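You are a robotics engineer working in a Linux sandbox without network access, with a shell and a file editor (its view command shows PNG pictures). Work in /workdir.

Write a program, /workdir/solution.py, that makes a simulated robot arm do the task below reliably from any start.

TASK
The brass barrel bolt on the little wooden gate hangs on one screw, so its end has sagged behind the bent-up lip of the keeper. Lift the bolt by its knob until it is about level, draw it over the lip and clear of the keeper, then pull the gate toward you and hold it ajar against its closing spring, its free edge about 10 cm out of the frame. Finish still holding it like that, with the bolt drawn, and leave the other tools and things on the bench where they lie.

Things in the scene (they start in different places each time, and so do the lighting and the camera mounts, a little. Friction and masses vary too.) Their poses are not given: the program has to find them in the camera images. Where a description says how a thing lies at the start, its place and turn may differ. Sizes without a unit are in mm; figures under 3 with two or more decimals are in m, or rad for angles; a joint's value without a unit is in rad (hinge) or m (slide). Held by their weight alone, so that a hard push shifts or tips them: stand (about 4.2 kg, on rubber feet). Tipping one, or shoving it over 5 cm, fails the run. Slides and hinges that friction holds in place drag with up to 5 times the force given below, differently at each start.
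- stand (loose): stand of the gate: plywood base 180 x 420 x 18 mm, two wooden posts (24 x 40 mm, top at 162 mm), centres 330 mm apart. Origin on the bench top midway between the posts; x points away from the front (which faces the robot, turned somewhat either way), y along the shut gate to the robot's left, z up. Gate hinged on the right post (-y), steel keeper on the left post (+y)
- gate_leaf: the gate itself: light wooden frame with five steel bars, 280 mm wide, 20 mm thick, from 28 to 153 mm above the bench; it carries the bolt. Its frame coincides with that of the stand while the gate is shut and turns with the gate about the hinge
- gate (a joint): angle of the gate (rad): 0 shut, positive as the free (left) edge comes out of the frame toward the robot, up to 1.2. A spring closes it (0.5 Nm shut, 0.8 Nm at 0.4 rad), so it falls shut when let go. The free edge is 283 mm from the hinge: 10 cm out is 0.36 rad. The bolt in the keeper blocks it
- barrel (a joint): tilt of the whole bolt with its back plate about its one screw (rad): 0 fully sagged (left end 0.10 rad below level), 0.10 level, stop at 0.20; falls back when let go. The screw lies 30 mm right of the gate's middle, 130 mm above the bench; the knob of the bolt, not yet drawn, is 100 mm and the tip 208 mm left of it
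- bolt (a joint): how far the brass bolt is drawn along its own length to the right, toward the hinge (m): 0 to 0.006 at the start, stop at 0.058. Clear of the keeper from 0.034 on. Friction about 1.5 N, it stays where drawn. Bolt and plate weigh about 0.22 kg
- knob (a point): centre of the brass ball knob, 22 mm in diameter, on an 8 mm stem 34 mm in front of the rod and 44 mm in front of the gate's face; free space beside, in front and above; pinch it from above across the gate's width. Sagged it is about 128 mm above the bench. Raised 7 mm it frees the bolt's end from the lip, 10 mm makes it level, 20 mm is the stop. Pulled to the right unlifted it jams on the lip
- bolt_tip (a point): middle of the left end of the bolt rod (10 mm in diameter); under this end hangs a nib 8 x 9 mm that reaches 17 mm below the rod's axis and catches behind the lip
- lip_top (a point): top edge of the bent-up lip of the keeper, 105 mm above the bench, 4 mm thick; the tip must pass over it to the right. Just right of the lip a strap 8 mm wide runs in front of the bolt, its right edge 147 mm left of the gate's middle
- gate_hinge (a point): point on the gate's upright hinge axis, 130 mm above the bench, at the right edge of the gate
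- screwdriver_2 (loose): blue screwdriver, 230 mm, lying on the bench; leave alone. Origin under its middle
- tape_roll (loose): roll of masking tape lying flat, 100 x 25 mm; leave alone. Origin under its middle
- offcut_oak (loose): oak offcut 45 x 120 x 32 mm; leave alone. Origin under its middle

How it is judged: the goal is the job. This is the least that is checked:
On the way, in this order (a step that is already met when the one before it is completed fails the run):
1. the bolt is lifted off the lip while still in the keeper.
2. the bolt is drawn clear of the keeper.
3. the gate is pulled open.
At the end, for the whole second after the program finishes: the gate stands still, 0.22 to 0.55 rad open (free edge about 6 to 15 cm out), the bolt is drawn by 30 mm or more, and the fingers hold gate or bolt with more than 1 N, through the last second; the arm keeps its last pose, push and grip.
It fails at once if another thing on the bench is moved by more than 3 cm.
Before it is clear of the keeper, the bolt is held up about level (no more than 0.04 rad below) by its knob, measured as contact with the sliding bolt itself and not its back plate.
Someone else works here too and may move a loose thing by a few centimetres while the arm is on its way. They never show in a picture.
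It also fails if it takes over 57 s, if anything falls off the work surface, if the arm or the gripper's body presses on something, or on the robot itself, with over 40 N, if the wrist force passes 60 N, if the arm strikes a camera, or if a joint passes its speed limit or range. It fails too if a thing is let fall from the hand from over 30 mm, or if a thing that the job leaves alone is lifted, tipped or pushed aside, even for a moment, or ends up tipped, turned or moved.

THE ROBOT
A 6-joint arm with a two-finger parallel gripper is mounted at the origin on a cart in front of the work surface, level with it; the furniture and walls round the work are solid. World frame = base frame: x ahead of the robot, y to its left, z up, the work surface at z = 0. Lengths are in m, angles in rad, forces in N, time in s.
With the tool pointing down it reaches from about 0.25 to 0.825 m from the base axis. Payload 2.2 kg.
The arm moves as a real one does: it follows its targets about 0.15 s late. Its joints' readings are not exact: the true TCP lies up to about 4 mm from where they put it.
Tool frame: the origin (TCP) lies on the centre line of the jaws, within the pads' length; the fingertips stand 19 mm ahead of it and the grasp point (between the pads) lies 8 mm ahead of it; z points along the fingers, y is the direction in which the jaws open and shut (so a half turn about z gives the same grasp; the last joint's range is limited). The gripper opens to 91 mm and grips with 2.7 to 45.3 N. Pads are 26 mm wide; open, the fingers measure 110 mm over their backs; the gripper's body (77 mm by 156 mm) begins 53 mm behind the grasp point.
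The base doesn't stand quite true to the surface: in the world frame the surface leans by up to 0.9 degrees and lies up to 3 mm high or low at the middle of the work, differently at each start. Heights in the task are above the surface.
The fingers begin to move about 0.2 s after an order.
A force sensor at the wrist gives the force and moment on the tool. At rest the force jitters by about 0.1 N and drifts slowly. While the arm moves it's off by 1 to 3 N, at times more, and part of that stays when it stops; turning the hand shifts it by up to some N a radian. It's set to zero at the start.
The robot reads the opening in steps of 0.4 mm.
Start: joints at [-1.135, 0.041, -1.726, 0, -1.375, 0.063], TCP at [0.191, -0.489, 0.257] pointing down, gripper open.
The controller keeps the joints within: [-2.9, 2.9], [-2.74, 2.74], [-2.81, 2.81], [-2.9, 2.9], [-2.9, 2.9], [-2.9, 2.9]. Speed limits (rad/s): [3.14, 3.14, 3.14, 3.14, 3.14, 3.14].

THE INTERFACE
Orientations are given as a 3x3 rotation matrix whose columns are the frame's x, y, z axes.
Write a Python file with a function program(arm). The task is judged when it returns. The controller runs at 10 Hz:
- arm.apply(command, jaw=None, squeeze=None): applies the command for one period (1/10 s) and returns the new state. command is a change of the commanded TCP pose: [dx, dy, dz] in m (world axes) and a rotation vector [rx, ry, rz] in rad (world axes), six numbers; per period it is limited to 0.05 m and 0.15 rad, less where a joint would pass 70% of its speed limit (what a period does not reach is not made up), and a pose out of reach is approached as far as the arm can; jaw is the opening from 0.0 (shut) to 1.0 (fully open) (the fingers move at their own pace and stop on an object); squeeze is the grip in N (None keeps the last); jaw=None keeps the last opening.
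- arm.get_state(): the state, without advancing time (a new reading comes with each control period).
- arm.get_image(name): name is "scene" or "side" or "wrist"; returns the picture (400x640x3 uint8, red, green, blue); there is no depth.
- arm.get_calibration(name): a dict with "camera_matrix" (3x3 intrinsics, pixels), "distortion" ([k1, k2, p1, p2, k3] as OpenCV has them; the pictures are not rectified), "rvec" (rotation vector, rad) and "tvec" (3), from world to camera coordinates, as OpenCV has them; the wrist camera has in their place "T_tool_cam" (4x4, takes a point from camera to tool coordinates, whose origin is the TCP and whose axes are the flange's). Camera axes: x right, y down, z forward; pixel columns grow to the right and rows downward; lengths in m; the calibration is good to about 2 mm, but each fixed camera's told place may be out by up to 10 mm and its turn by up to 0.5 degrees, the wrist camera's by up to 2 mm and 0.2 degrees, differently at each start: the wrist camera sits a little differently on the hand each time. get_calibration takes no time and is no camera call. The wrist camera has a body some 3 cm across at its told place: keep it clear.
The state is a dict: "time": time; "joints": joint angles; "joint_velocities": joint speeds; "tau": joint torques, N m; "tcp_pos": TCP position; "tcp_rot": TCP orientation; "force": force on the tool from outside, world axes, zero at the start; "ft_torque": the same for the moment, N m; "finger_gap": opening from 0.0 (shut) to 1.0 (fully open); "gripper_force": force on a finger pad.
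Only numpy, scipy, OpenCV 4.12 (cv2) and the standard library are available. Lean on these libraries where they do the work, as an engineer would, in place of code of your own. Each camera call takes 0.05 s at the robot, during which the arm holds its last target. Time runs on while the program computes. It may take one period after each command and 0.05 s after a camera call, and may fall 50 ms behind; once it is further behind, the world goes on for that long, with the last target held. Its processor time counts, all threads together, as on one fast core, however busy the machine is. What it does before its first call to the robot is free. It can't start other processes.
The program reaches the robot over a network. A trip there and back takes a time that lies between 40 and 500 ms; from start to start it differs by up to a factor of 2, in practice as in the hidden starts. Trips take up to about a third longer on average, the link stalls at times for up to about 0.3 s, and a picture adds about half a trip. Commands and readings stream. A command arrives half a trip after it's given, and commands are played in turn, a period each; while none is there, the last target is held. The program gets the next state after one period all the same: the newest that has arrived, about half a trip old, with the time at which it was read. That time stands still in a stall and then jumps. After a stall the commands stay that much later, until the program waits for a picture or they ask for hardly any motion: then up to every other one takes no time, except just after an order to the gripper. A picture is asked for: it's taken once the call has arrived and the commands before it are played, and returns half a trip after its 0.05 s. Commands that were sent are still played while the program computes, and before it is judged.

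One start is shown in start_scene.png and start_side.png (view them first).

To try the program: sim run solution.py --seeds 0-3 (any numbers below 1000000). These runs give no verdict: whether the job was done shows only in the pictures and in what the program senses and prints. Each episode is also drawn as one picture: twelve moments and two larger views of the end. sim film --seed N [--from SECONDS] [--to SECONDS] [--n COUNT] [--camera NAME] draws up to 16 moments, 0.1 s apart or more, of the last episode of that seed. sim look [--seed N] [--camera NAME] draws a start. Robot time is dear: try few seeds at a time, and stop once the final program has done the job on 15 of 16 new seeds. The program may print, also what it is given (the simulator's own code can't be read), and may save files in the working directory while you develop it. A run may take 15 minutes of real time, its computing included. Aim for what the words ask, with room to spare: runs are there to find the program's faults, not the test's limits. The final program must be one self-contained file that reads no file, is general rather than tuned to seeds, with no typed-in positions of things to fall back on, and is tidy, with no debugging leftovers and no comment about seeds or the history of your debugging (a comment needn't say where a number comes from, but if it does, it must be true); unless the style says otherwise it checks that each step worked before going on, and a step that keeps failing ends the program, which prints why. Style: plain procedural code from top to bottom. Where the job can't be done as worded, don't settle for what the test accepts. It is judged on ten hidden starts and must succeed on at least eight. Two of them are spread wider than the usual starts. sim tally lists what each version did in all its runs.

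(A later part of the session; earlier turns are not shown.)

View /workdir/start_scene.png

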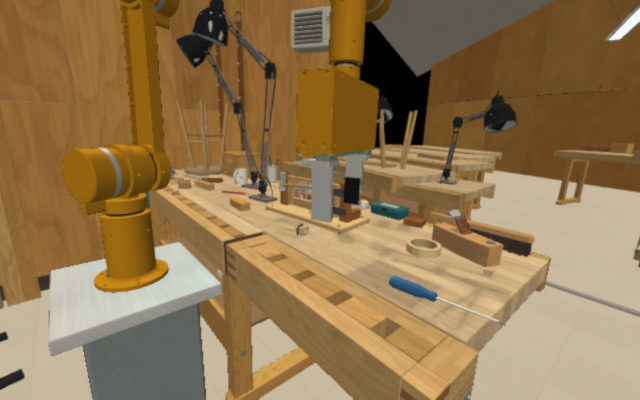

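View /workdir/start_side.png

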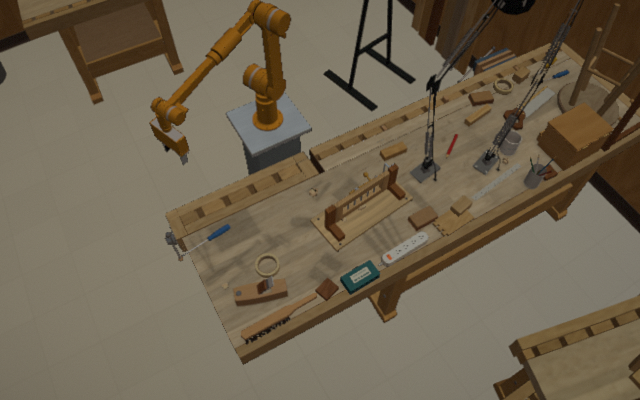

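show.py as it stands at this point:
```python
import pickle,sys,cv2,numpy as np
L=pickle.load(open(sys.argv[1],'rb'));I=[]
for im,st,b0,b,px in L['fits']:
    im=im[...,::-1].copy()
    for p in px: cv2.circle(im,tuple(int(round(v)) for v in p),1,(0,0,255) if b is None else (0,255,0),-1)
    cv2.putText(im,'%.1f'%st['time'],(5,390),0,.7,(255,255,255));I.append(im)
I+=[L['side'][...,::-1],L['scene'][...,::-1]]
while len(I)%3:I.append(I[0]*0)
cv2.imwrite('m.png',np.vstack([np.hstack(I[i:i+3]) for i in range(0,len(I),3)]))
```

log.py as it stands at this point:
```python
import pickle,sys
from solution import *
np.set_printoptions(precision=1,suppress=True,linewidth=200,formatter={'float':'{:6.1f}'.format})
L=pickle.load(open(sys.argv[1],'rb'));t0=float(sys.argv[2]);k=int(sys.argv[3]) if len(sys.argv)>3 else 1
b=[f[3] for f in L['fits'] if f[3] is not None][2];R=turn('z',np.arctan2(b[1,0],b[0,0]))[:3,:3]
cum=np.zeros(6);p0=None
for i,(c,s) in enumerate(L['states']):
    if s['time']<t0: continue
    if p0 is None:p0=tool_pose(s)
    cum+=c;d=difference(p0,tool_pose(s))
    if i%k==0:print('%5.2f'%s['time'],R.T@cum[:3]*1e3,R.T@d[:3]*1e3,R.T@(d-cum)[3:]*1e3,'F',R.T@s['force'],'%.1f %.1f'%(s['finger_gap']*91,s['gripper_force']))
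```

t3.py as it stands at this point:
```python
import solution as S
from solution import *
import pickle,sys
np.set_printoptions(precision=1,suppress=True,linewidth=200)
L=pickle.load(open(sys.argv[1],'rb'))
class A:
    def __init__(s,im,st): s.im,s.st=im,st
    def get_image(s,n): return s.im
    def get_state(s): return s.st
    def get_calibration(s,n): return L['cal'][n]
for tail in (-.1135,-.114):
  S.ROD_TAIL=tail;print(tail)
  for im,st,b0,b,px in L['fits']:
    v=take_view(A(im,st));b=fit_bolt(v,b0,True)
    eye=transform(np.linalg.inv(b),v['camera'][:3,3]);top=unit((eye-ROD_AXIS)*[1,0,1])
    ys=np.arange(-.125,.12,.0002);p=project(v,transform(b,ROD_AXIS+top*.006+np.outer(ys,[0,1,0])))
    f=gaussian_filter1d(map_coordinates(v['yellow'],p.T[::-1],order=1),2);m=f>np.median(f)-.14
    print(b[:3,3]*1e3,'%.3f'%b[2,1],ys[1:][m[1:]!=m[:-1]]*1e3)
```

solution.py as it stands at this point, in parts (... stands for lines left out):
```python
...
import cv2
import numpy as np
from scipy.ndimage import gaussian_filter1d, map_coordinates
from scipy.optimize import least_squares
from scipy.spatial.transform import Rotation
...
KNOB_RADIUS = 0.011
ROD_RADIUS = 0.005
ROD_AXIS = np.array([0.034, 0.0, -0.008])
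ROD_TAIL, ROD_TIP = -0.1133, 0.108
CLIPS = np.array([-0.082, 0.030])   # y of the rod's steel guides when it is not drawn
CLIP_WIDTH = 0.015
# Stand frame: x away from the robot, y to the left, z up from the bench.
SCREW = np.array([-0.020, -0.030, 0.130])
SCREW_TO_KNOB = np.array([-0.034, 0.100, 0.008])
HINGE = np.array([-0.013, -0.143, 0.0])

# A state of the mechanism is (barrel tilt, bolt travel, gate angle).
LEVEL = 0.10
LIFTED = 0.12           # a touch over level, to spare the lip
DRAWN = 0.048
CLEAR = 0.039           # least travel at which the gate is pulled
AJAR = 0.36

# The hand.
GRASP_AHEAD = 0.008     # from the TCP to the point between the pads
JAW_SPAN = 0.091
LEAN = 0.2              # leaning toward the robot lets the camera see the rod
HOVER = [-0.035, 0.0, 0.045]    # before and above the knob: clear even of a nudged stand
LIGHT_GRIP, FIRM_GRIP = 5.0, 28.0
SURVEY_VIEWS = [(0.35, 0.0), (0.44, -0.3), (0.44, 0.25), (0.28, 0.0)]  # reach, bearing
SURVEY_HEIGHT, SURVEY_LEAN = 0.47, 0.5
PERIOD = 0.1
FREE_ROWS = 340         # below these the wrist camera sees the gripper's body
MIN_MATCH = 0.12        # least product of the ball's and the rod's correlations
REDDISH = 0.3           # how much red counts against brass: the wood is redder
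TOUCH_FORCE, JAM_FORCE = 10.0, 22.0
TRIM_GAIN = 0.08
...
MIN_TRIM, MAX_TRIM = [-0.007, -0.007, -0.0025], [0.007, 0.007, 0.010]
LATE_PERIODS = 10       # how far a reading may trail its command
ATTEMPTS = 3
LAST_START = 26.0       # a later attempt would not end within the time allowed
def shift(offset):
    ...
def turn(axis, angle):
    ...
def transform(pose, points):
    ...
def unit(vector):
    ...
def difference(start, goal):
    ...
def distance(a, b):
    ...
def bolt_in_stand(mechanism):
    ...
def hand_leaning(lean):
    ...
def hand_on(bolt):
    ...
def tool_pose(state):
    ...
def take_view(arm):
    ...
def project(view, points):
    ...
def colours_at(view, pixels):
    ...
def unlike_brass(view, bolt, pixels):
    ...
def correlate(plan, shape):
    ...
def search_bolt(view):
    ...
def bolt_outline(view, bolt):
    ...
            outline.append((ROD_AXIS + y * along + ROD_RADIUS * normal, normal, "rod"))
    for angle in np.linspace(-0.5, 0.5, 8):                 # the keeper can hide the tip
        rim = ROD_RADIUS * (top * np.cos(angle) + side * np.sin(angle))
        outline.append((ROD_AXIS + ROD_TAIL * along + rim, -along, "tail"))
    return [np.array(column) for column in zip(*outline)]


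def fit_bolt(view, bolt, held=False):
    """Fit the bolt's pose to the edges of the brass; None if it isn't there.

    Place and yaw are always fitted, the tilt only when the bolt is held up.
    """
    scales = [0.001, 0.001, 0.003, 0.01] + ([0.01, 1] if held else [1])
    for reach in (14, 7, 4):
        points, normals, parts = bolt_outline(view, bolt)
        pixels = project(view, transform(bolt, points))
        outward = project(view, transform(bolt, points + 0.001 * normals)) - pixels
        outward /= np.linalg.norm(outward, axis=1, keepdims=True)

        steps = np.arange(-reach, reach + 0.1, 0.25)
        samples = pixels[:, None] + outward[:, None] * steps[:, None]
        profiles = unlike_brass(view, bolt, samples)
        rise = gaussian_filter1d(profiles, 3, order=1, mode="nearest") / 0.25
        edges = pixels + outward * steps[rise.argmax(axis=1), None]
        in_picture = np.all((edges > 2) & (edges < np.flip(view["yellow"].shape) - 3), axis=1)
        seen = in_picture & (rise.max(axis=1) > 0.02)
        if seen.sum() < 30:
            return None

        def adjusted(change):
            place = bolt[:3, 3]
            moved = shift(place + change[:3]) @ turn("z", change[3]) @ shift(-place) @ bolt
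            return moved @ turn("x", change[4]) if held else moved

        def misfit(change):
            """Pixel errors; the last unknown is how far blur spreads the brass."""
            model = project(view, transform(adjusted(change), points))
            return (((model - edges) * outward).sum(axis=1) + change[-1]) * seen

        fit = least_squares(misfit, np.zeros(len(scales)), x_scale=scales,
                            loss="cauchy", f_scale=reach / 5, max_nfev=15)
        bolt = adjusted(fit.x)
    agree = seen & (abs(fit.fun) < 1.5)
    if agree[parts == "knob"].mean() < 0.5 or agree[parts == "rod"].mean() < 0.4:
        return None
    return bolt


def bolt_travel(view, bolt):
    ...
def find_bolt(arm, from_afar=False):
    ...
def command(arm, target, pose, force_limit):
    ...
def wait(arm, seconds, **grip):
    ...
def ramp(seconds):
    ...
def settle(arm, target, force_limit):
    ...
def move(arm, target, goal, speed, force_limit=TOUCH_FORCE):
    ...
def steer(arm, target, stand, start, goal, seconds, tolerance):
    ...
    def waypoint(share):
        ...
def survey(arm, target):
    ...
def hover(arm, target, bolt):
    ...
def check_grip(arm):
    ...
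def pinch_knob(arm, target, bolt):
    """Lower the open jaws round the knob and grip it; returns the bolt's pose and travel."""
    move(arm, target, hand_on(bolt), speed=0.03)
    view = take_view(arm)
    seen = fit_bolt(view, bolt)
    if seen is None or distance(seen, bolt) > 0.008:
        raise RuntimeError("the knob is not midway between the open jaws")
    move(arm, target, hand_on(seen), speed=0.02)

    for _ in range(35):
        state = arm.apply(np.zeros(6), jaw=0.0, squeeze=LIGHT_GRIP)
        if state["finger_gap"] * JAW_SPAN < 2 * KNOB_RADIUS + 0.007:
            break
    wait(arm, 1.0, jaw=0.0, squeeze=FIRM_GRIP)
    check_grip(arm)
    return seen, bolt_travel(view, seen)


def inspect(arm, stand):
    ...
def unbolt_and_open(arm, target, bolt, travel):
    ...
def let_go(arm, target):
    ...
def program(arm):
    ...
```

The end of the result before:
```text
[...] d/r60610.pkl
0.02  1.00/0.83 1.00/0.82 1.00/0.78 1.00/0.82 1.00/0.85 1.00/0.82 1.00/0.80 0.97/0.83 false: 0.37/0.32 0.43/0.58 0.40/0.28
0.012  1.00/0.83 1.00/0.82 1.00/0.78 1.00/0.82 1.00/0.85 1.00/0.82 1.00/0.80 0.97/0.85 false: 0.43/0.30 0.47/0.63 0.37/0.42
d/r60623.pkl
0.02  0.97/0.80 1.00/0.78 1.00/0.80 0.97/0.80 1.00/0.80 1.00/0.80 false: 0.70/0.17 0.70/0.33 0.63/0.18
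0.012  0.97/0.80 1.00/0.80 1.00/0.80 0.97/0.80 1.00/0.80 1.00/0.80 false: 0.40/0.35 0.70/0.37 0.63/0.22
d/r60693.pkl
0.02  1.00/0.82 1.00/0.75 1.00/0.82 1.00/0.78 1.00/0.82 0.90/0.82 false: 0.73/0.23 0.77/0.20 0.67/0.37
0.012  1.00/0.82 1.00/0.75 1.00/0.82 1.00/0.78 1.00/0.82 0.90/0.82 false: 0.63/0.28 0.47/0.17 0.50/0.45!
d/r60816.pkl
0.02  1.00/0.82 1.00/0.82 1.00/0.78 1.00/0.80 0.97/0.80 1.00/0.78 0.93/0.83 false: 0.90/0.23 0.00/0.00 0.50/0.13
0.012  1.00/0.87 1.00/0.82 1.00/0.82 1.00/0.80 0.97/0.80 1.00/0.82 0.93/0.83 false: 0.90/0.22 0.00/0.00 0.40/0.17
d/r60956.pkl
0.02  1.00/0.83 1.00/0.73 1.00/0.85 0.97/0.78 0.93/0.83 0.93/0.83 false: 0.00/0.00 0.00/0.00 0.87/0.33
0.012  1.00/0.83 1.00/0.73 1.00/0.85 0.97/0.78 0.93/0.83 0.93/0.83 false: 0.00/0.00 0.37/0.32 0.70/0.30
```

```bash
cd /workdir; sed -i 's/agree\[parts == "knob"\].mean() < 0.5 /agree[parts == "knob"].mean() < 0.65 /; s/rise.max(axis=1) > 0.02)/rise.max(axis=1) > 0.016)/' solution.py; sim run solution.py --seeds 100-105
```

```text
seed 100: ran (31.27 s, 1.32 s of it while the program computed)
  peaks (forces smoothed over 0.04 s; joint_speed as a share of its limit): {'wrist_N': 9.27, 'joint_speed': 0.35}
  printed:
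    Bolt lifted to +0.012 rad from level.
    Bolt drawn by 48 mm, now +0.001 rad from level; the hand dipped 0.4 mm at most.
    Holding the gate 0.35 rad open, the bolt drawn by 48 mm.
seed 101: ran (32.97 s, 1.39 s of it while the program computed)
  peaks (forces smoothed over 0.04 s; joint_speed as a share of its limit): {'wrist_N': 6.74, 'joint_speed': 0.35}
  printed:
    Bolt lifted to +0.007 rad from level.
    Bolt drawn by 49 mm, now -0.007 rad from level; the hand dipped 0.1 mm at most.
    Holding the gate 0.35 rad open, the bolt drawn by 48 mm.
seed 102: ran (32.85 s, 1.81 s of it while the program computed)
  peaks (forces smoothed over 0.04 s; joint_speed as a share of its limit): {'wrist_N': 11.62, 'joint_speed': 0.35}; upsets: ['stand was moved 26 mm at 6.0 s']
  printed:
    Bolt lifted to +0.017 rad from level.
    Bolt drawn by 48 mm, now +0.016 rad from level; the hand dipped 0.4 mm at most.
    Holding the gate 0.35 rad open, the bolt drawn by 49 mm.
seed 103: ran (33.79 s, 1.84 s of it while the program computed)
  peaks (forces smoothed over 0.04 s; joint_speed as a share of its limit): {'wrist_N': 12.86, 'joint_speed': 0.35}; upsets: ['stand was moved 18 mm at 6.4 s']
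  printed:
    Bolt lifted to +0.023 rad from level.
    Bolt drawn by 48 mm, now +0.014 rad from level; the hand dipped 0.4 mm at most.
    Holding the gate 0.36 rad open, the bolt drawn by 47 mm.
seed 104: ran (31.94 s, 1.27 s of it while the program computed)
  peaks (forces smoothed over 0.04 s; joint_speed as a share of its limit): {'wrist_N': 9.44, 'joint_speed': 0.35}
  printed:
    Bolt lifted to +0.009 rad from level.
    Bolt drawn by 48 mm, now +0.013 rad from level; the hand dipped 0.4 mm at most.
    Holding the gate 0.36 rad open, the bolt drawn by 47 mm.
seed 105: ran (32.96 s, 1.89 s of it while the program computed)
  peaks (forces smoothed over 0.04 s; joint_speed as a share of its limit): {'wrist_N': 10.97, 'joint_speed': 0.35}; upsets: ['stand was moved 29 mm at 6.2 s']
  printed:
    Bolt lifted to +0.006 rad from level.
    Bolt drawn by 49 mm, now -0.004 rad from level; the hand dipped 0.5 mm at most.
    Holding the gate 0.36 rad open, the bolt drawn by 49 mm.
seed 100 drawn, picture: /workdir/pics/film_18_100.png
seed 101 drawn, picture: /workdir/pics/film_18_101.png
seed 102 drawn, picture: /workdir/pics/film_18_102.png
seed 103 drawn, picture: /workdir/pics/film_18_103.png
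seed 104 drawn, picture: /workdir/pics/film_18_104.png
seed 105 drawn, picture: /workdir/pics/film_18_105.png
6 run
```

```bash
cd /workdir; sim run solution.py --seeds 106-110 | grep -v drawn,
```

```text
seed 106: ran (31.31 s, 1.27 s of it while the program computed)
  peaks (forces smoothed over 0.04 s; joint_speed as a share of its limit): {'wrist_N': 8.95, 'joint_speed': 0.35}
  printed:
    Bolt lifted to +0.013 rad from level.
    Bolt drawn by 48 mm, now +0.013 rad from level; the hand dipped 0.8 mm at most.
    Holding the gate 0.36 rad open, the bolt drawn by 48 mm.
seed 107: ran (30.66 s, 1.24 s of it while the program computed)
  peaks (forces smoothed over 0.04 s; joint_speed as a share of its limit): {'wrist_N': 13.06, 'joint_speed': 0.35}
  printed:
    Bolt lifted to +0.014 rad from level.
    Bolt drawn by 49 mm, now +0.004 rad from level; the hand dipped 0.2 mm at most.
    Holding the gate 0.35 rad open, the bolt drawn by 49 mm.
seed 108: ran (33.12 s, 1.97 s of it while the program computed)
  peaks (forces smoothed over 0.04 s; joint_speed as a share of its limit): {'wrist_N': 11.27, 'joint_speed': 0.34}; upsets: ['stand was moved 27 mm at 6.0 s']
  printed:
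    Bolt lifted to +0.017 rad from level.
    Bolt drawn by 49 mm, now +0.008 rad from level; the hand dipped 0.3 mm at most.
    Holding the gate 0.36 rad open, the bolt drawn by 47 mm.
seed 109: ran (30.17 s, 1.23 s of it while the program computed)
  peaks (forces smoothed over 0.04 s; joint_speed as a share of its limit): {'wrist_N': 11.67, 'joint_speed': 0.35}
  printed:
    Bolt lifted to -0.013 rad from level.
    Bolt drawn by 50 mm, now -0.041 rad from level; the hand dipped 0.9 mm at most.
    Holding the gate 0.36 rad open, the bolt drawn by 49 mm.
seed 110: ran (33.12 s, 1.18 s of it while the program computed)
  peaks (forces smoothed over 0.04 s; joint_speed as a share of its limit): {'wrist_N': 10.9, 'joint_speed': 0.35}
  printed:
    Bolt lifted to +0.006 rad from level.
    Bolt drawn by 46 mm, now +0.012 rad from level; the hand dipped 0.3 mm at most.
    Holding the gate 0.36 rad open, the bolt drawn by 48 mm.
5 run
```

```bash
cd /workdir; cat solution.py wrap.py > dbg.py; sim run dbg.py --seeds 109; f=$(ls -t d/r*|head -1); python3 show.py $f;  python3 log.py $f 10 3|head -50; sed -i 's/(-.1135,-.114)/(-.1133,)/; s/m=f>np.median(f)-.14/m=f>np.median(f)-.12/' t3.py; python3 t3.py $f
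```

View /workdir/m.png

```text
seed 109: ran (30.77 s, 1.29 s of it while the program computed)
  peaks (forces smoothed over 0.04 s; joint_speed as a share of its limit): {'wrist_N': 11.63, 'joint_speed': 0.35}
  printed:
    t4.1  [454.  164.5 137.7] yaw0.188 roll-0.100 inhand [ -69.1 -164.8  342. ] F [ 0.  -1.2 -0.2] gap91.0 g0.0
    t7.8  [454.9 166.8 130.4] yaw0.182 roll-0.100 inhand [24.8  3.  57.6] F [-0.1 -0.9  0.1] gap91.0 g0.0
    t10.6  [455.1 166.4 129.5] yaw0.181 roll-0.100 inhand [-0.2  0.   9.7] F [ 0.4 -0.8 -0. ] gap91.0 g0.0
        travel0 0.0030
    t16.5  [455.5 164.3 138.2] yaw0.182 roll-0.006 inhand [-1.4  2.3 11.6] F [ 1.5 -3.8 -2.3] gap20.7 g28.0
        tilt 0.088 travel 0.0045 angle 0.000
    Bolt lifted to -0.012 rad from level.
    t22.0  [463.  119.5 137.3] yaw0.187 roll-0.024 inhand [-1.2  2.2 11.3] F [3.1 2.2 4.3] gap20.7 g28.0
        tilt 0.060 travel 0.0495 angle 0.005
    Bolt drawn by 50 mm, now -0.040 rad from level; the hand dipped 0.9 mm at most.
    t27.0  [414.8  85.1 138. ] yaw0.546 roll-0.016 inhand [-1.2  2.3 11.3] F [ 6.3 -3.9  2.1] gap20.7 g28.0
        tilt 0.075 travel 0.0488 angle 0.361
    Holding the gate 0.36 rad open, the bolt drawn by 49 mm.
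    DRAW tilt 0.106..0.136 x -0.3..1.0 last sec mm 0.02
    d/r59946.pkl
seed 109 drawn, picture: /workdir/pics/film_24_109.png
1 run
10.22 [   0.0    0.0    0.0] [   0.4   -0.1   -0.4] [   0.1   -0.2   -0.0] F [   0.3   -0.8    0.2] 91.0 0.0
10.79 [   0.1   -0.3   -0.5] [   0.4   -0.1   -0.4] [   0.1   -0.2    0.6] F [   0.3   -0.7    0.0] 91.0 0.0
11.23 [   0.2   -0.5   -0.8] [   0.4   -0.1   -0.4] [   0.1   -0.3    0.9] F [   0.3   -0.6    0.1] 91.0 0.0
11.54 [   0.2   -0.5   -0.8] [   0.8   -0.5   -1.0] [   0.3   -0.5   -0.0] F [   0.3   -0.8    0.4] 91.0 0.0
11.85 [   0.2   -0.5   -0.8] [   0.9   -0.5   -1.0] [   0.4   -0.5   -0.0] F [   0.3   -0.7    0.3] 80.9 0.0
12.12 [   0.2   -0.5   -0.8] [   1.0   -0.7   -1.0] [  -0.4   -0.8    0.4] F [   0.2   -0.9    0.3] 50.8 0.0
12.44 [   0.2   -0.5   -0.8] [   1.1   -0.2   -1.0] [   0.5   -1.5    0.7] F [  -3.2    8.5   -0.6] 21.5 5.0
12.72 [   0.2   -0.5   -0.8] [   1.1   -0.2   -1.0] [   0.7   -1.5    0.7] F [  -3.3    9.9   -0.5] 20.7 28.0
13.03 [   0.2   -0.5   -0.8] [   1.1   -0.2   -1.0] [   0.7   -1.4    0.7] F [  -3.3    9.8   -0.4] 20.7 28.0
13.35 [   0.2   -0.5   -0.8] [   1.1   -0.2   -1.0] [   0.7   -1.5    0.7] F [  -3.4    9.9   -0.5] 20.7 28.0
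13.65 [   0.2   -0.5   -0.4] [   1.1   -0.2   -1.0] [  -3.8    1.4   -0.3] F [  -3.4   10.0   -0.4] 20.7 28.0
13.93 [   0.2   -0.6    0.7] [   1.1   -0.1   -1.0] [ -14.7    1.3    0.2] F [  -5.9    6.8    1.4] 20.7 28.0
14.24 [   0.2   -0.8    2.3] [   1.1   -0.1   -1.2] [ -27.0    2.3    3.6] F [  -4.3    3.7    5.9] 20.7 28.0
14.53 [   0.1   -1.0    4.4] [   1.1   -0.3   -0.9] [ -33.1    2.7    3.6] F [   0.8    3.0   -4.6] 20.7 28.0
14.83 [   0.1   -1.2    6.5] [   0.9   -1.0    2.9] [ -31.0   -0.3    0.4] F [   0.5    2.7   -2.5] 20.7 28.0
15.15 [   0.2   -1.3    8.5] [   0.5   -1.7    5.1] [ -28.1   -0.4   -0.1] F [   2.4    1.6   -1.3] 20.7 28.0
15.45 [   0.4   -1.3   10.0] [  -0.2   -2.2    6.4] [ -23.4    1.2   -0.0] F [   3.5    0.4   -0.1] 20.7 28.0
15.75 [   0.6   -1.2   10.9] [   0.6   -2.2    8.7] [ -14.9    0.0   -0.9] F [   3.7   -2.9   -1.6] 20.7 28.0
16.03 [   0.7   -1.1   11.1] [   1.0   -1.8    9.9] [  -5.0   -0.3   -0.9] F [   2.7   -3.8   -1.9] 20.7 28.0
16.77 [   0.7   -1.5   11.1] [   1.2   -1.1   10.5] [   0.3   -0.5   -0.3] F [   1.2   -3.8   -2.4] 20.7 28.0
17.09 [   0.6   -2.8   11.1] [   1.2   -1.1   10.5] [   0.4   -0.5    0.2] F [   0.9   -2.7   -2.2] 20.7 28.0
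17.39 [   0.6   -4.8   11.1] [   1.2   -1.3   10.9] [   2.4   -1.0    0.2] F [  -0.3    1.9   -2.1] 20.7 28.0
17.67 [   0.6   -7.3   11.0] [   1.2   -3.3   11.1] [   1.5   -0.4   -0.1] F [  -0.5    2.1   -2.4] 20.7 28.0
17.98 [   0.5  -10.3   10.8] [   1.6   -6.2   11.4] [   0.4   -0.6   -0.3] F [  -2.8    2.1   -3.5] 20.7 28.0
18.29 [   0.4  -13.8   10.5] [   1.9   -8.9   11.8] [   1.0   -1.0   -0.6] F [  -5.4    2.0   -4.0] 20.7 28.0
18.58 [   0.2  -17.6   10.1] [   1.9  -12.1   11.8] [   1.0   -1.1   -0.5] F [  -5.5    2.3   -3.4] 20.7 28.0
18.88 [  -0.0  -21.5    9.7] [   1.8  -15.9   11.7] [   0.7   -1.2   -0.5] F [  -4.2    2.3   -3.4] 20.7 28.0
19.18 [  -0.2  -25.5    9.3] [   1.4  -20.0   11.2] [  -0.3   -0.8   -0.0] F [  -0.2    1.8   -2.7] 20.7 28.0
19.49 [  -0.2  -29.7    9.0] [   1.2  -24.4   10.2] [  -0.3   -2.3    0.3] F [   0.6    2.1    0.1] 20.7 28.0
19.78 [  -0.3  -33.7    9.0] [   1.1  -28.4    9.7] [  -0.1   -2.6    0.3] F [   1.4    2.2    1.8] 20.7 28.0
20.07 [  -0.3  -37.3    9.1] [   0.9  -32.2    9.3] [  -0.0   -2.3    0.2] F [   2.4    2.7    3.4] 20.7 28.0
20.38 [  -0.2  -40.4    9.2] [   0.8  -36.1    9.1] [   0.1   -2.0    0.1] F [   2.3    2.3    4.7] 20.7 28.0
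20.69 [  -0.1  -43.0    9.4] [   0.8  -39.4    9.0] [   0.3   -2.0    0.0] F [   2.5    2.5    5.4] 20.7 28.0
20.99 [  -0.0  -44.9    9.5] [   0.9  -42.2    9.1] [   0.4   -2.2   -0.1] F [   2.4    2.7    4.9] 20.7 28.0
21.27 [   0.0  -46.1    9.7] [   1.0  -44.2    9.1] [   0.5   -2.3   -0.1] F [   2.1    2.2    5.3] 20.7 28.0
21.59 [   0.0  -46.4    9.8] [   0.6  -45.8    9.2] [   0.1   -1.0   -0.0] F [   2.9    2.3    4.5] 20.7 28.0
22.29 [  -0.7  -46.7    9.9] [   0.3  -46.5    9.2] [  -0.0    0.2   -4.9] F [   3.1    2.1    4.2] 20.7 28.0
22.61 [  -2.9  -47.4   10.0] [   0.1  -46.7    9.5] [   0.3    0.2  -16.0] F [   3.2    1.4    2.0] 20.7 28.0
22.89 [  -6.6  -48.5   10.1] [  -1.5  -47.2    9.6] [   0.3    0.2  -27.8] F [   3.3    1.5    2.9] 20.7 28.0
23.17 [ -11.4  -50.0   10.1] [  -4.6  -48.1    9.6] [   0.1    1.8  -39.7] F [   3.8    1.1    2.6] 20.7 28.0
23.49 [ -17.1  -52.1   10.1] [  -9.3  -49.7    9.6] [   0.0    3.5  -45.8] F [   3.9    0.3    2.5] 20.7 28.0
23.81 [ -23.1  -54.5   10.1] [ -15.0  -51.8    9.7] [  -0.1    5.5  -49.5] F [   4.7   -0.1    2.7] 20.7 28.0
24.10 [ -29.4  -57.2   10.1] [ -20.7  -54.1    9.7] [  -0.3    7.6  -53.4] F [   5.2   -1.3    1.8] 20.7 28.0
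24.40 [ -35.5  -60.2   10.1] [ -26.7  -56.8    9.8] [  -0.6    9.6  -54.7] F [   5.5   -1.5    1.7] 20.7 28.0
24.69 [ -41.3  -63.3   10.0] [ -32.4  -59.7    9.8] [  -0.9   11.5  -54.5] F [   6.3   -2.3    1.6] 20.7 28.0
25.01 [ -46.4  -66.2   10.0] [ -38.5  -62.9    9.9] [  -1.1   13.5  -46.9] F [   7.1   -2.2    1.7] 20.7 28.0
25.31 [ -50.5  -68.7    9.9] [ -43.7  -65.7    9.9] [  -1.1   15.2  -39.0] F [   6.8   -1.8    1.4] 20.7 28.0
25.58 [ -53.4  -70.5    9.8] [ -47.7  -68.1    9.9] [  -1.1   16.5  -31.3] F [   6.8   -1.5    1.8] 20.7 28.0
25.91 [ -55.0  -71.7    9.7] [ -51.2  -70.3    9.9] [  -1.2   17.6  -17.6] F [   7.1   -1.3    1.8] 20.7 28.0
26.21 [ -55.4  -71.9    9.7] [ -53.2  -71.6    9.9] [  -1.3   18.1   -5.9] F [   7.3   -1.4    1.8] 20.7 28.0
-0.1133
[454.  164.4 138.2] -0.137 [-113.6  -85.8  -68.6   24.6   42.6   96.8]
[455.2 166.6 127.3] -0.128 [-112.4  -86.8  -70.8   25.2   40.8   94.8]
[455.  166.  126.8] -0.125 [-112.4  -87.2  -71.    25.2   40.8  102.6]
[455.5 164.3 138.2] -0.006 [-112.4  -85.6  -69.4   27.    42.4   94.4  106.   107.6]
[463.  119.5 137.3] -0.024 [-112.4  -40.4  -25.    71.8   88.2  107.4]
[414.8  85.1 138. ] -0.016 [-112.4  -41.2  -25.8   70.8   87.2  107.8]
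```

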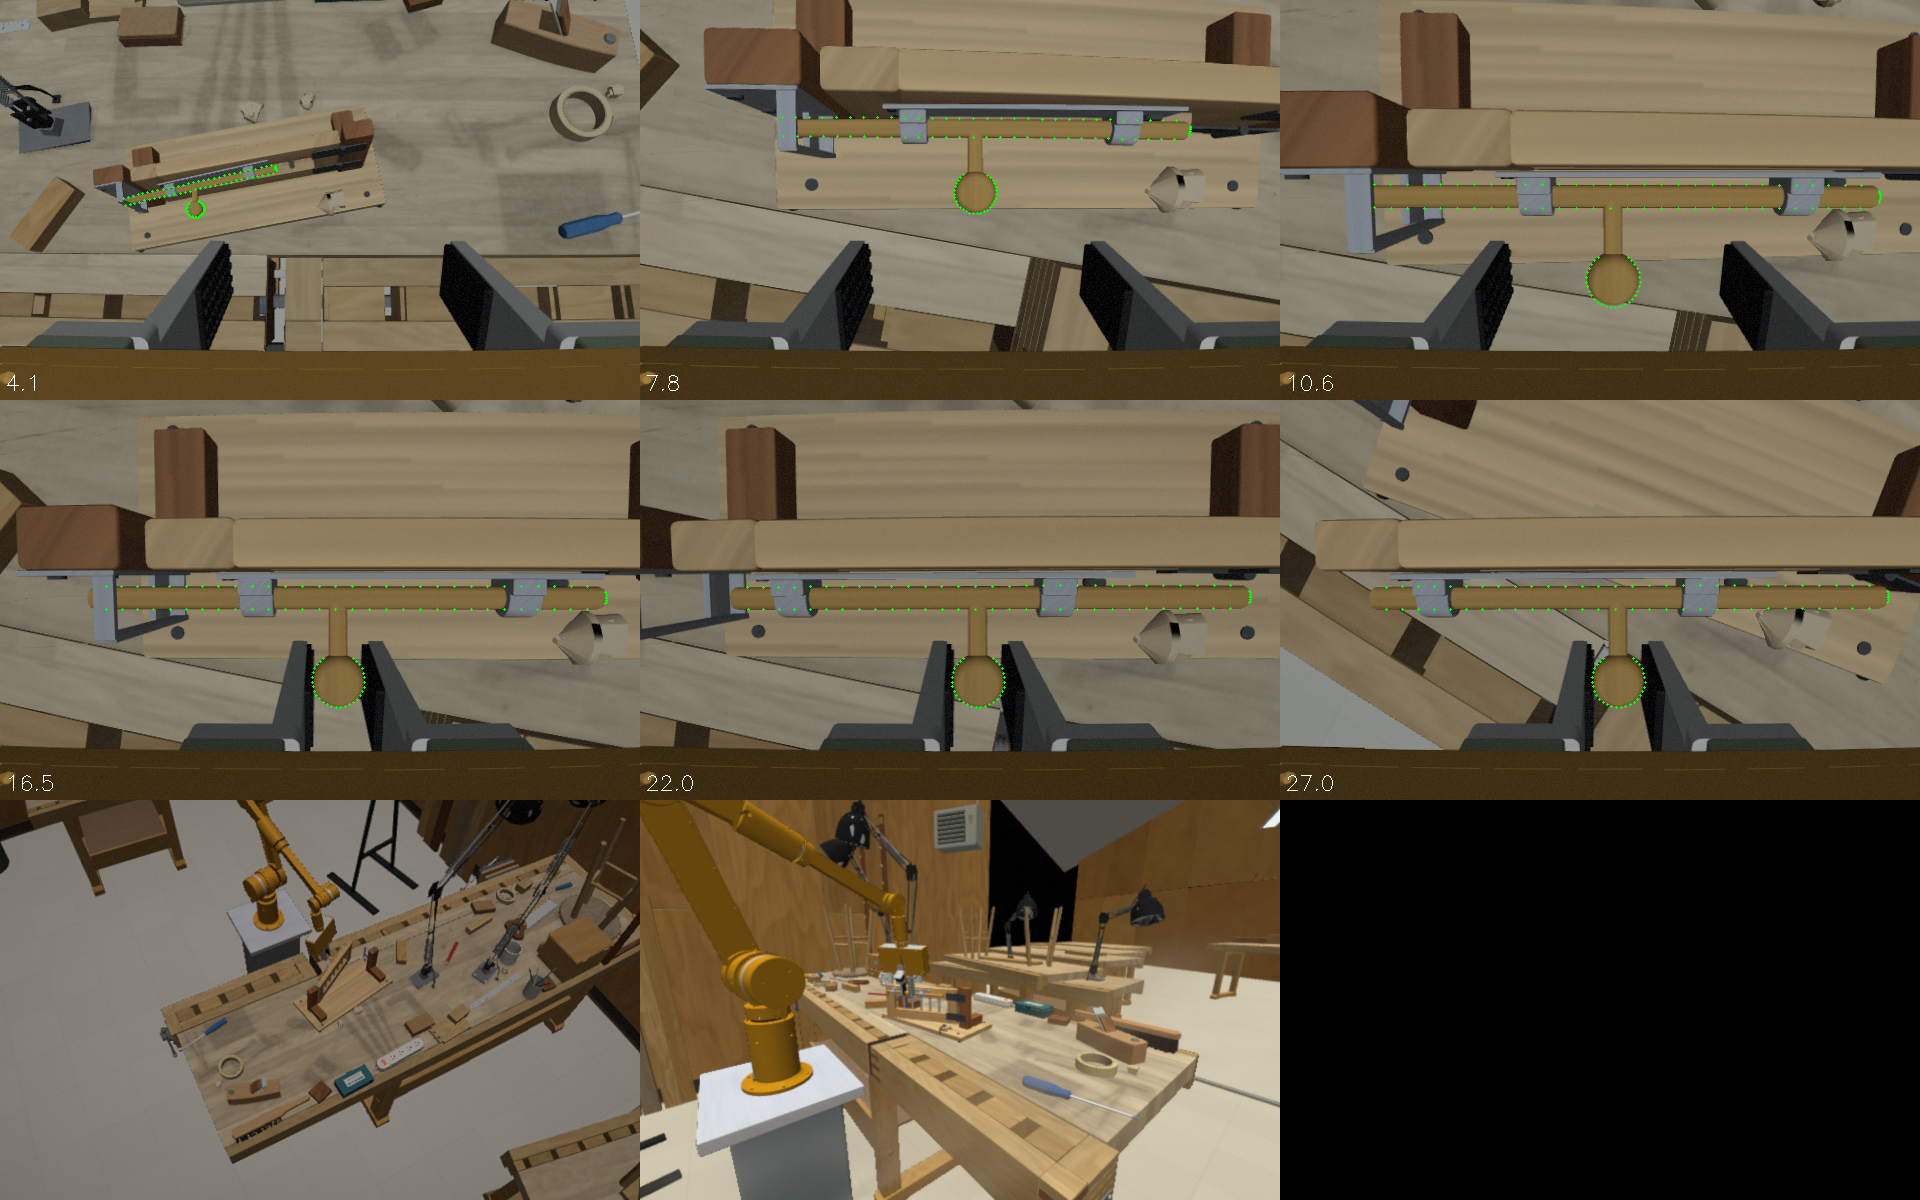

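```bash
cd /workdir; python3 - <<'E'
s=open('solution.py').read()
s=s.replace("held=False","close_up=False").replace("held=True","close_up=True").replace("if held else","if close_up else")
s=s.replace("the tilt only when the bolt is held up.","the tilt only in a close-up.")
s=s.replace('''    seen = fit_bolt(view, bolt)
    if seen is None or distance(seen, bolt) > 0.008:
        raise RuntimeError("the knob is not midway between the open jaws")
''','''    seen = fit_bolt(view, bolt, close_up=True)
    if seen is None or distance(seen, bolt) > 0.009:
        raise RuntimeError("the knob is not midway between the open jaws")
    if np.linalg.norm(difference(bolt, seen)[3:]) > 0.07:
        raise RuntimeError("the bolt does not lie square to the hand")
''')
s=s.replace("LIFTED = 0.12 ","LIFTED = 0.125")
open('solution.py','w').write(s)
E
sed -i 's/held/close_up/g' wrap.py; sim run solution.py --seeds 109 | grep -v drawn,;  sim run solution.py --seeds 200-204
```

```text
seed 109: ran (30.9 s, 1.23 s of it while the program computed)
  peaks (forces smoothed over 0.04 s; joint_speed as a share of its limit): {'wrist_N': 13.17, 'joint_speed': 0.35}
  printed:
    Bolt lifted to +0.022 rad from level.
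    Bolt drawn by 49 mm, now +0.011 rad from level; the hand dipped 0.1 mm at most.
    Holding the gate 0.38 rad open, the bolt drawn by 48 mm.
1 run
seed 200: ran (36.31 s, 1.36 s of it while the program computed)
  peaks (forces smoothed over 0.04 s; joint_speed as a share of its limit): {'wrist_N': 14.36, 'joint_speed': 0.35}
  printed:
    Bolt lifted to +0.019 rad from level.
    Bolt drawn by 47 mm, now +0.054 rad from level; the hand dipped 0.6 mm at most.
    Holding the gate 0.35 rad open, the bolt drawn by 49 mm.
seed 201: ran (30.39 s, 1.28 s of it while the program computed)
  peaks (forces smoothed over 0.04 s; joint_speed as a share of its limit): {'wrist_N': 12.11, 'joint_speed': 0.35}
  printed:
    Bolt lifted to +0.022 rad from level.
    Bolt drawn by 48 mm, now +0.010 rad from level; the hand dipped 1.5 mm at most.
    Holding the gate 0.35 rad open, the bolt drawn by 47 mm.
seed 202: ran (30.22 s, 1.27 s of it while the program computed)
  peaks (forces smoothed over 0.04 s; joint_speed as a share of its limit): {'wrist_N': 12.96, 'joint_speed': 0.35}
  printed:
    Bolt lifted to +0.023 rad from level.
    Bolt drawn by 47 mm, now +0.021 rad from level; the hand dipped 0.2 mm at most.
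    Holding the gate 0.37 rad open, the bolt drawn by 46 mm.
seed 203: ran (40.43 s, 2.58 s of it while the program computed)
  peaks (forces smoothed over 0.04 s; joint_speed as a share of its limit): {'wrist_N': 11.41, 'joint_speed': 0.35}; upsets: ['stand was moved 23 mm at 8.6 s']
  printed:
    Attempt 1 failed: the knob is not midway between the open jaws.
    Bolt lifted to +0.022 rad from level.
    Bolt drawn by 48 mm, now +0.027 rad from level; the hand dipped 0.4 mm at most.
    Holding the gate 0.35 rad open, the bolt drawn by 48 mm.
seed 204: ran (32.87 s, 1.24 s of it while the program computed)
  peaks (forces smoothed over 0.04 s; joint_speed as a share of its limit): {'wrist_N': 5.75, 'joint_speed': 0.34}
  printed:
    Bolt lifted to +0.021 rad from level.
    Bolt drawn by 46 mm, now +0.025 rad from level; the hand dipped 0.2 mm at most.
    Holding the gate 0.36 rad open, the bolt drawn by 48 mm.
seed 200 drawn, picture: /workdir/pics/film_30_200.png
seed 201 drawn, picture: /workdir/pics/film_30_201.png
seed 202 drawn, picture: /workdir/pics/film_30_202.png
seed 203 drawn, picture: /workdir/pics/film_30_203.png
seed 204 drawn, picture: /workdir/pics/film_30_204.png
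5 run
```

```bash
cd /workdir; sim run solution.py --seeds 205-210 | grep -v drawn,
```

```text
seed 205: ran (33.97 s, 1.95 s of it while the program computed)
  peaks (forces smoothed over 0.04 s; joint_speed as a share of its limit): {'wrist_N': 6.6, 'joint_speed': 0.35}; upsets: ['stand was moved 21 mm at 6.4 s']
  printed:
    Bolt lifted to +0.020 rad from level.
    Bolt drawn by 47 mm, now +0.028 rad from level; the hand dipped 0.4 mm at most.
    Holding the gate 0.36 rad open, the bolt drawn by 48 mm.
seed 206: ran (41.53 s, 2.61 s of it while the program computed)
  peaks (forces smoothed over 0.04 s; joint_speed as a share of its limit): {'wrist_N': 13.9, 'joint_speed': 0.35}; upsets: ['stand was moved 22 mm at 9.0 s']
  printed:
    Attempt 1 failed: the knob is not midway between the open jaws.
    Bolt lifted to +0.034 rad from level.
    Bolt drawn by 46 mm, now +0.021 rad from level; the hand dipped 0.2 mm at most.
    Holding the gate 0.36 rad open, the bolt drawn by 49 mm.
seed 207: ran (35.29 s, 1.91 s of it while the program computed)
  peaks (forces smoothed over 0.04 s; joint_speed as a share of its limit): {'wrist_N': 11.86, 'joint_speed': 0.34}; upsets: ['stand was moved 16 mm at 6.1 s']
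  printed:
    Bolt lifted to +0.026 rad from level.
    Bolt drawn by 48 mm, now +0.024 rad from level; the hand dipped 0.0 mm at most.
    Holding the gate 0.36 rad open, the bolt drawn by 47 mm.
seed 208: ran (34.87 s, 1.3 s of it while the program computed)
  peaks (forces smoothed over 0.04 s; joint_speed as a share of its limit): {'wrist_N': 11.06, 'joint_speed': 0.35}
  printed:
    Bolt lifted to +0.011 rad from level.
    Bolt drawn by 46 mm, now +0.029 rad from level; the hand dipped 1.1 mm at most.
    Holding the gate 0.35 rad open, the bolt drawn by 48 mm.
seed 209: ran (31.63 s, 1.26 s of it while the program computed)
  peaks (forces smoothed over 0.04 s; joint_speed as a share of its limit): {'wrist_N': 6.97, 'joint_speed': 0.35}
  printed:
    Bolt lifted to +0.020 rad from level.
    Bolt drawn by 45 mm, now +0.032 rad from level; the hand dipped 0.3 mm at most.
    Holding the gate 0.35 rad open, the bolt drawn by 48 mm.
seed 210: ran (34.49 s, 2.08 s of it while the program computed)
  peaks (forces smoothed over 0.04 s; joint_speed as a share of its limit): {'wrist_N': 7.4, 'joint_speed': 0.35}; upsets: ['stand was moved 23 mm at 6.5 s']
  printed:
    Bolt lifted to +0.030 rad from level.
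    Bolt drawn by 49 mm, now +0.022 rad from level; the hand dipped 0.1 mm at most.
    Holding the gate 0.36 rad open, the bolt drawn by 49 mm.
6 run
```

```bash
cd /workdir; sim run solution.py --seeds 211-215 | grep -v drawn,; python3 - <<'E'
import cv2,glob,numpy as np
I=[cv2.resize(cv2.imread(glob.glob(f'/workdir/pics/film_*_{s}.png')[-1])[675:],(660,248),interpolation=cv2.INTER_AREA) for s in range(200,216)]
I+=[I[0]*0]*2
cv2.imwrite('/workdir/m.png',np.vstack([np.hstack(I[i:i+3]) for i in range(0,18,3)]))
E
sim tally
```

View /workdir/m.png

```text
seed 211: ran (36.72 s, 1.93 s of it while the program computed)
  peaks (forces smoothed over 0.04 s; joint_speed as a share of its limit): {'wrist_N': 16.57, 'joint_speed': 0.35}; upsets: ['stand was moved 22 mm at 6.5 s']
  printed:
    Bolt lifted to +0.031 rad from level.
    Bolt drawn by 46 mm, now +0.028 rad from level; the hand dipped 0.0 mm at most.
    Holding the gate 0.37 rad open, the bolt drawn by 48 mm.
seed 212: ran (39.2 s, 1.31 s of it while the program computed)
  peaks (forces smoothed over 0.04 s; joint_speed as a share of its limit): {'wrist_N': 15.54, 'joint_speed': 0.35}
  printed:
    Bolt lifted to +0.021 rad from level.
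    Bolt drawn by 47 mm, now +0.070 rad from level; the hand dipped 0.4 mm at most.
    Holding the gate 0.36 rad open, the bolt drawn by 47 mm.
seed 213: ran (31.82 s, 1.31 s of it while the program computed)
  peaks (forces smoothed over 0.04 s; joint_speed as a share of its limit): {'wrist_N': 7.97, 'joint_speed': 0.35}
  printed:
    Bolt lifted to +0.022 rad from level.
    Bolt drawn by 48 mm, now +0.026 rad from level; the hand dipped 0.6 mm at most.
    Holding the gate 0.36 rad open, the bolt drawn by 47 mm.
seed 214: ran (35.94 s, 1.97 s of it while the program computed)
  peaks (forces smoothed over 0.04 s; joint_speed as a share of its limit): {'wrist_N': 19.97, 'joint_speed': 0.35}; upsets: ['stand was moved 24 mm at 6.4 s']
  printed:
    Bolt lifted to +0.022 rad from level.
    Bolt drawn by 46 mm, now +0.021 rad from level; the hand dipped 0.3 mm at most.
    Holding the gate 0.37 rad open, the bolt drawn by 49 mm.
seed 215: ran (32.8 s, 1.97 s of it while the program computed)
  peaks (forces smoothed over 0.04 s; joint_speed as a share of its limit): {'wrist_N': 9.8, 'joint_speed': 0.35}; upsets: ['stand was moved 25 mm at 5.7 s']
  printed:
    Bolt lifted to +0.024 rad from level.
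    Bolt drawn by 48 mm, now +0.011 rad from level; the hand dipped 0.8 mm at most.
    Holding the gate 0.37 rad open, the bolt drawn by 48 mm.
5 run
version 1, e0.py: 1 runs, on seeds 0; peak wrist force 0 N, highest fall 0 mm, largest shift of a thing to be left alone 0 mm
version 2, e1.py: 1 runs, on seeds 0; peak wrist force 1 N, highest fall 0 mm, largest shift of a thing to be left alone 0 mm
version 3, dbg.py: 1 runs, on seeds 0; peak wrist force 13 N, highest fall 0 mm, largest shift of a thing to be left alone 0 mm
version 4, dbg.py: 1 runs, on seeds 0; peak wrist force 14 N, highest fall 0 mm, largest shift of a thing to be left alone 0 mm
version 5, dbg.py: 4 runs, on seeds 1-4; peak wrist force 9 N, highest fall 0 mm, largest shift of a thing to be left alone 0 mm
version 6, dbg.py: 4 runs, on seeds 1,5-7; peak wrist force 12 N, highest fall 0 mm, largest shift of a thing to be left alone 0 mm
version 7, solution.py: 11 runs, on seeds 100-110; peak wrist force 13 N, highest fall 0 mm, largest shift of a thing to be left alone 0 mm
version 8, dbg.py: 1 runs, on seeds 109; peak wrist force 12 N, highest fall 0 mm, largest shift of a thing to be left alone 0 mm
version 9, solution.py as it stands: 17 runs, on seeds 109,200-215; peak wrist force 20 N, highest fall 0 mm, largest shift of a thing to be left alone 0 mm
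```

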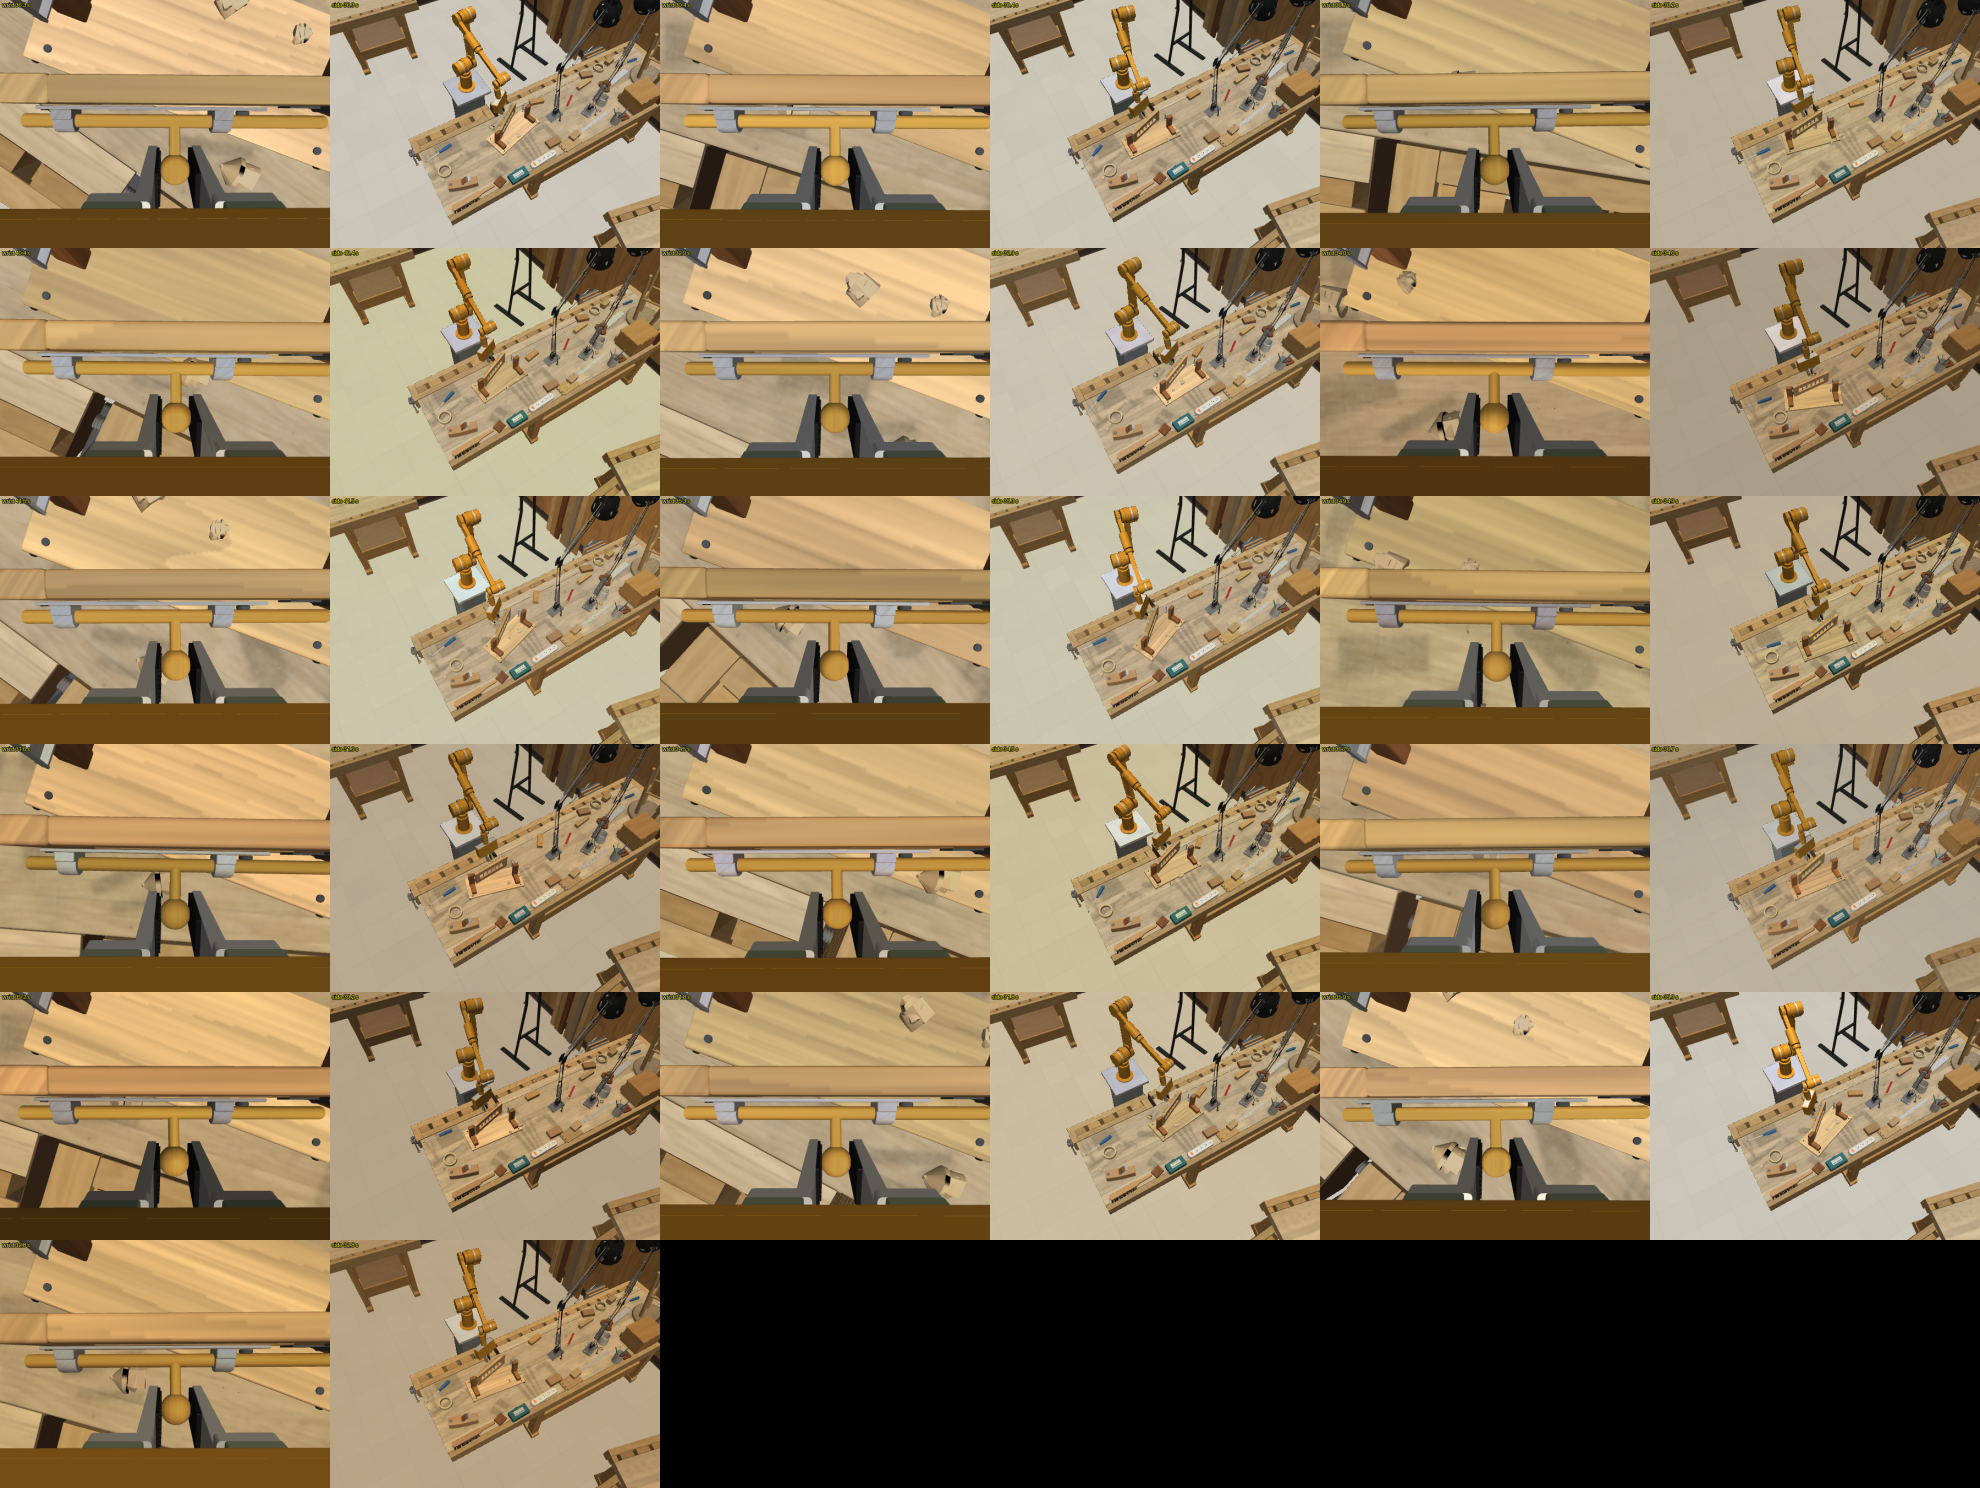

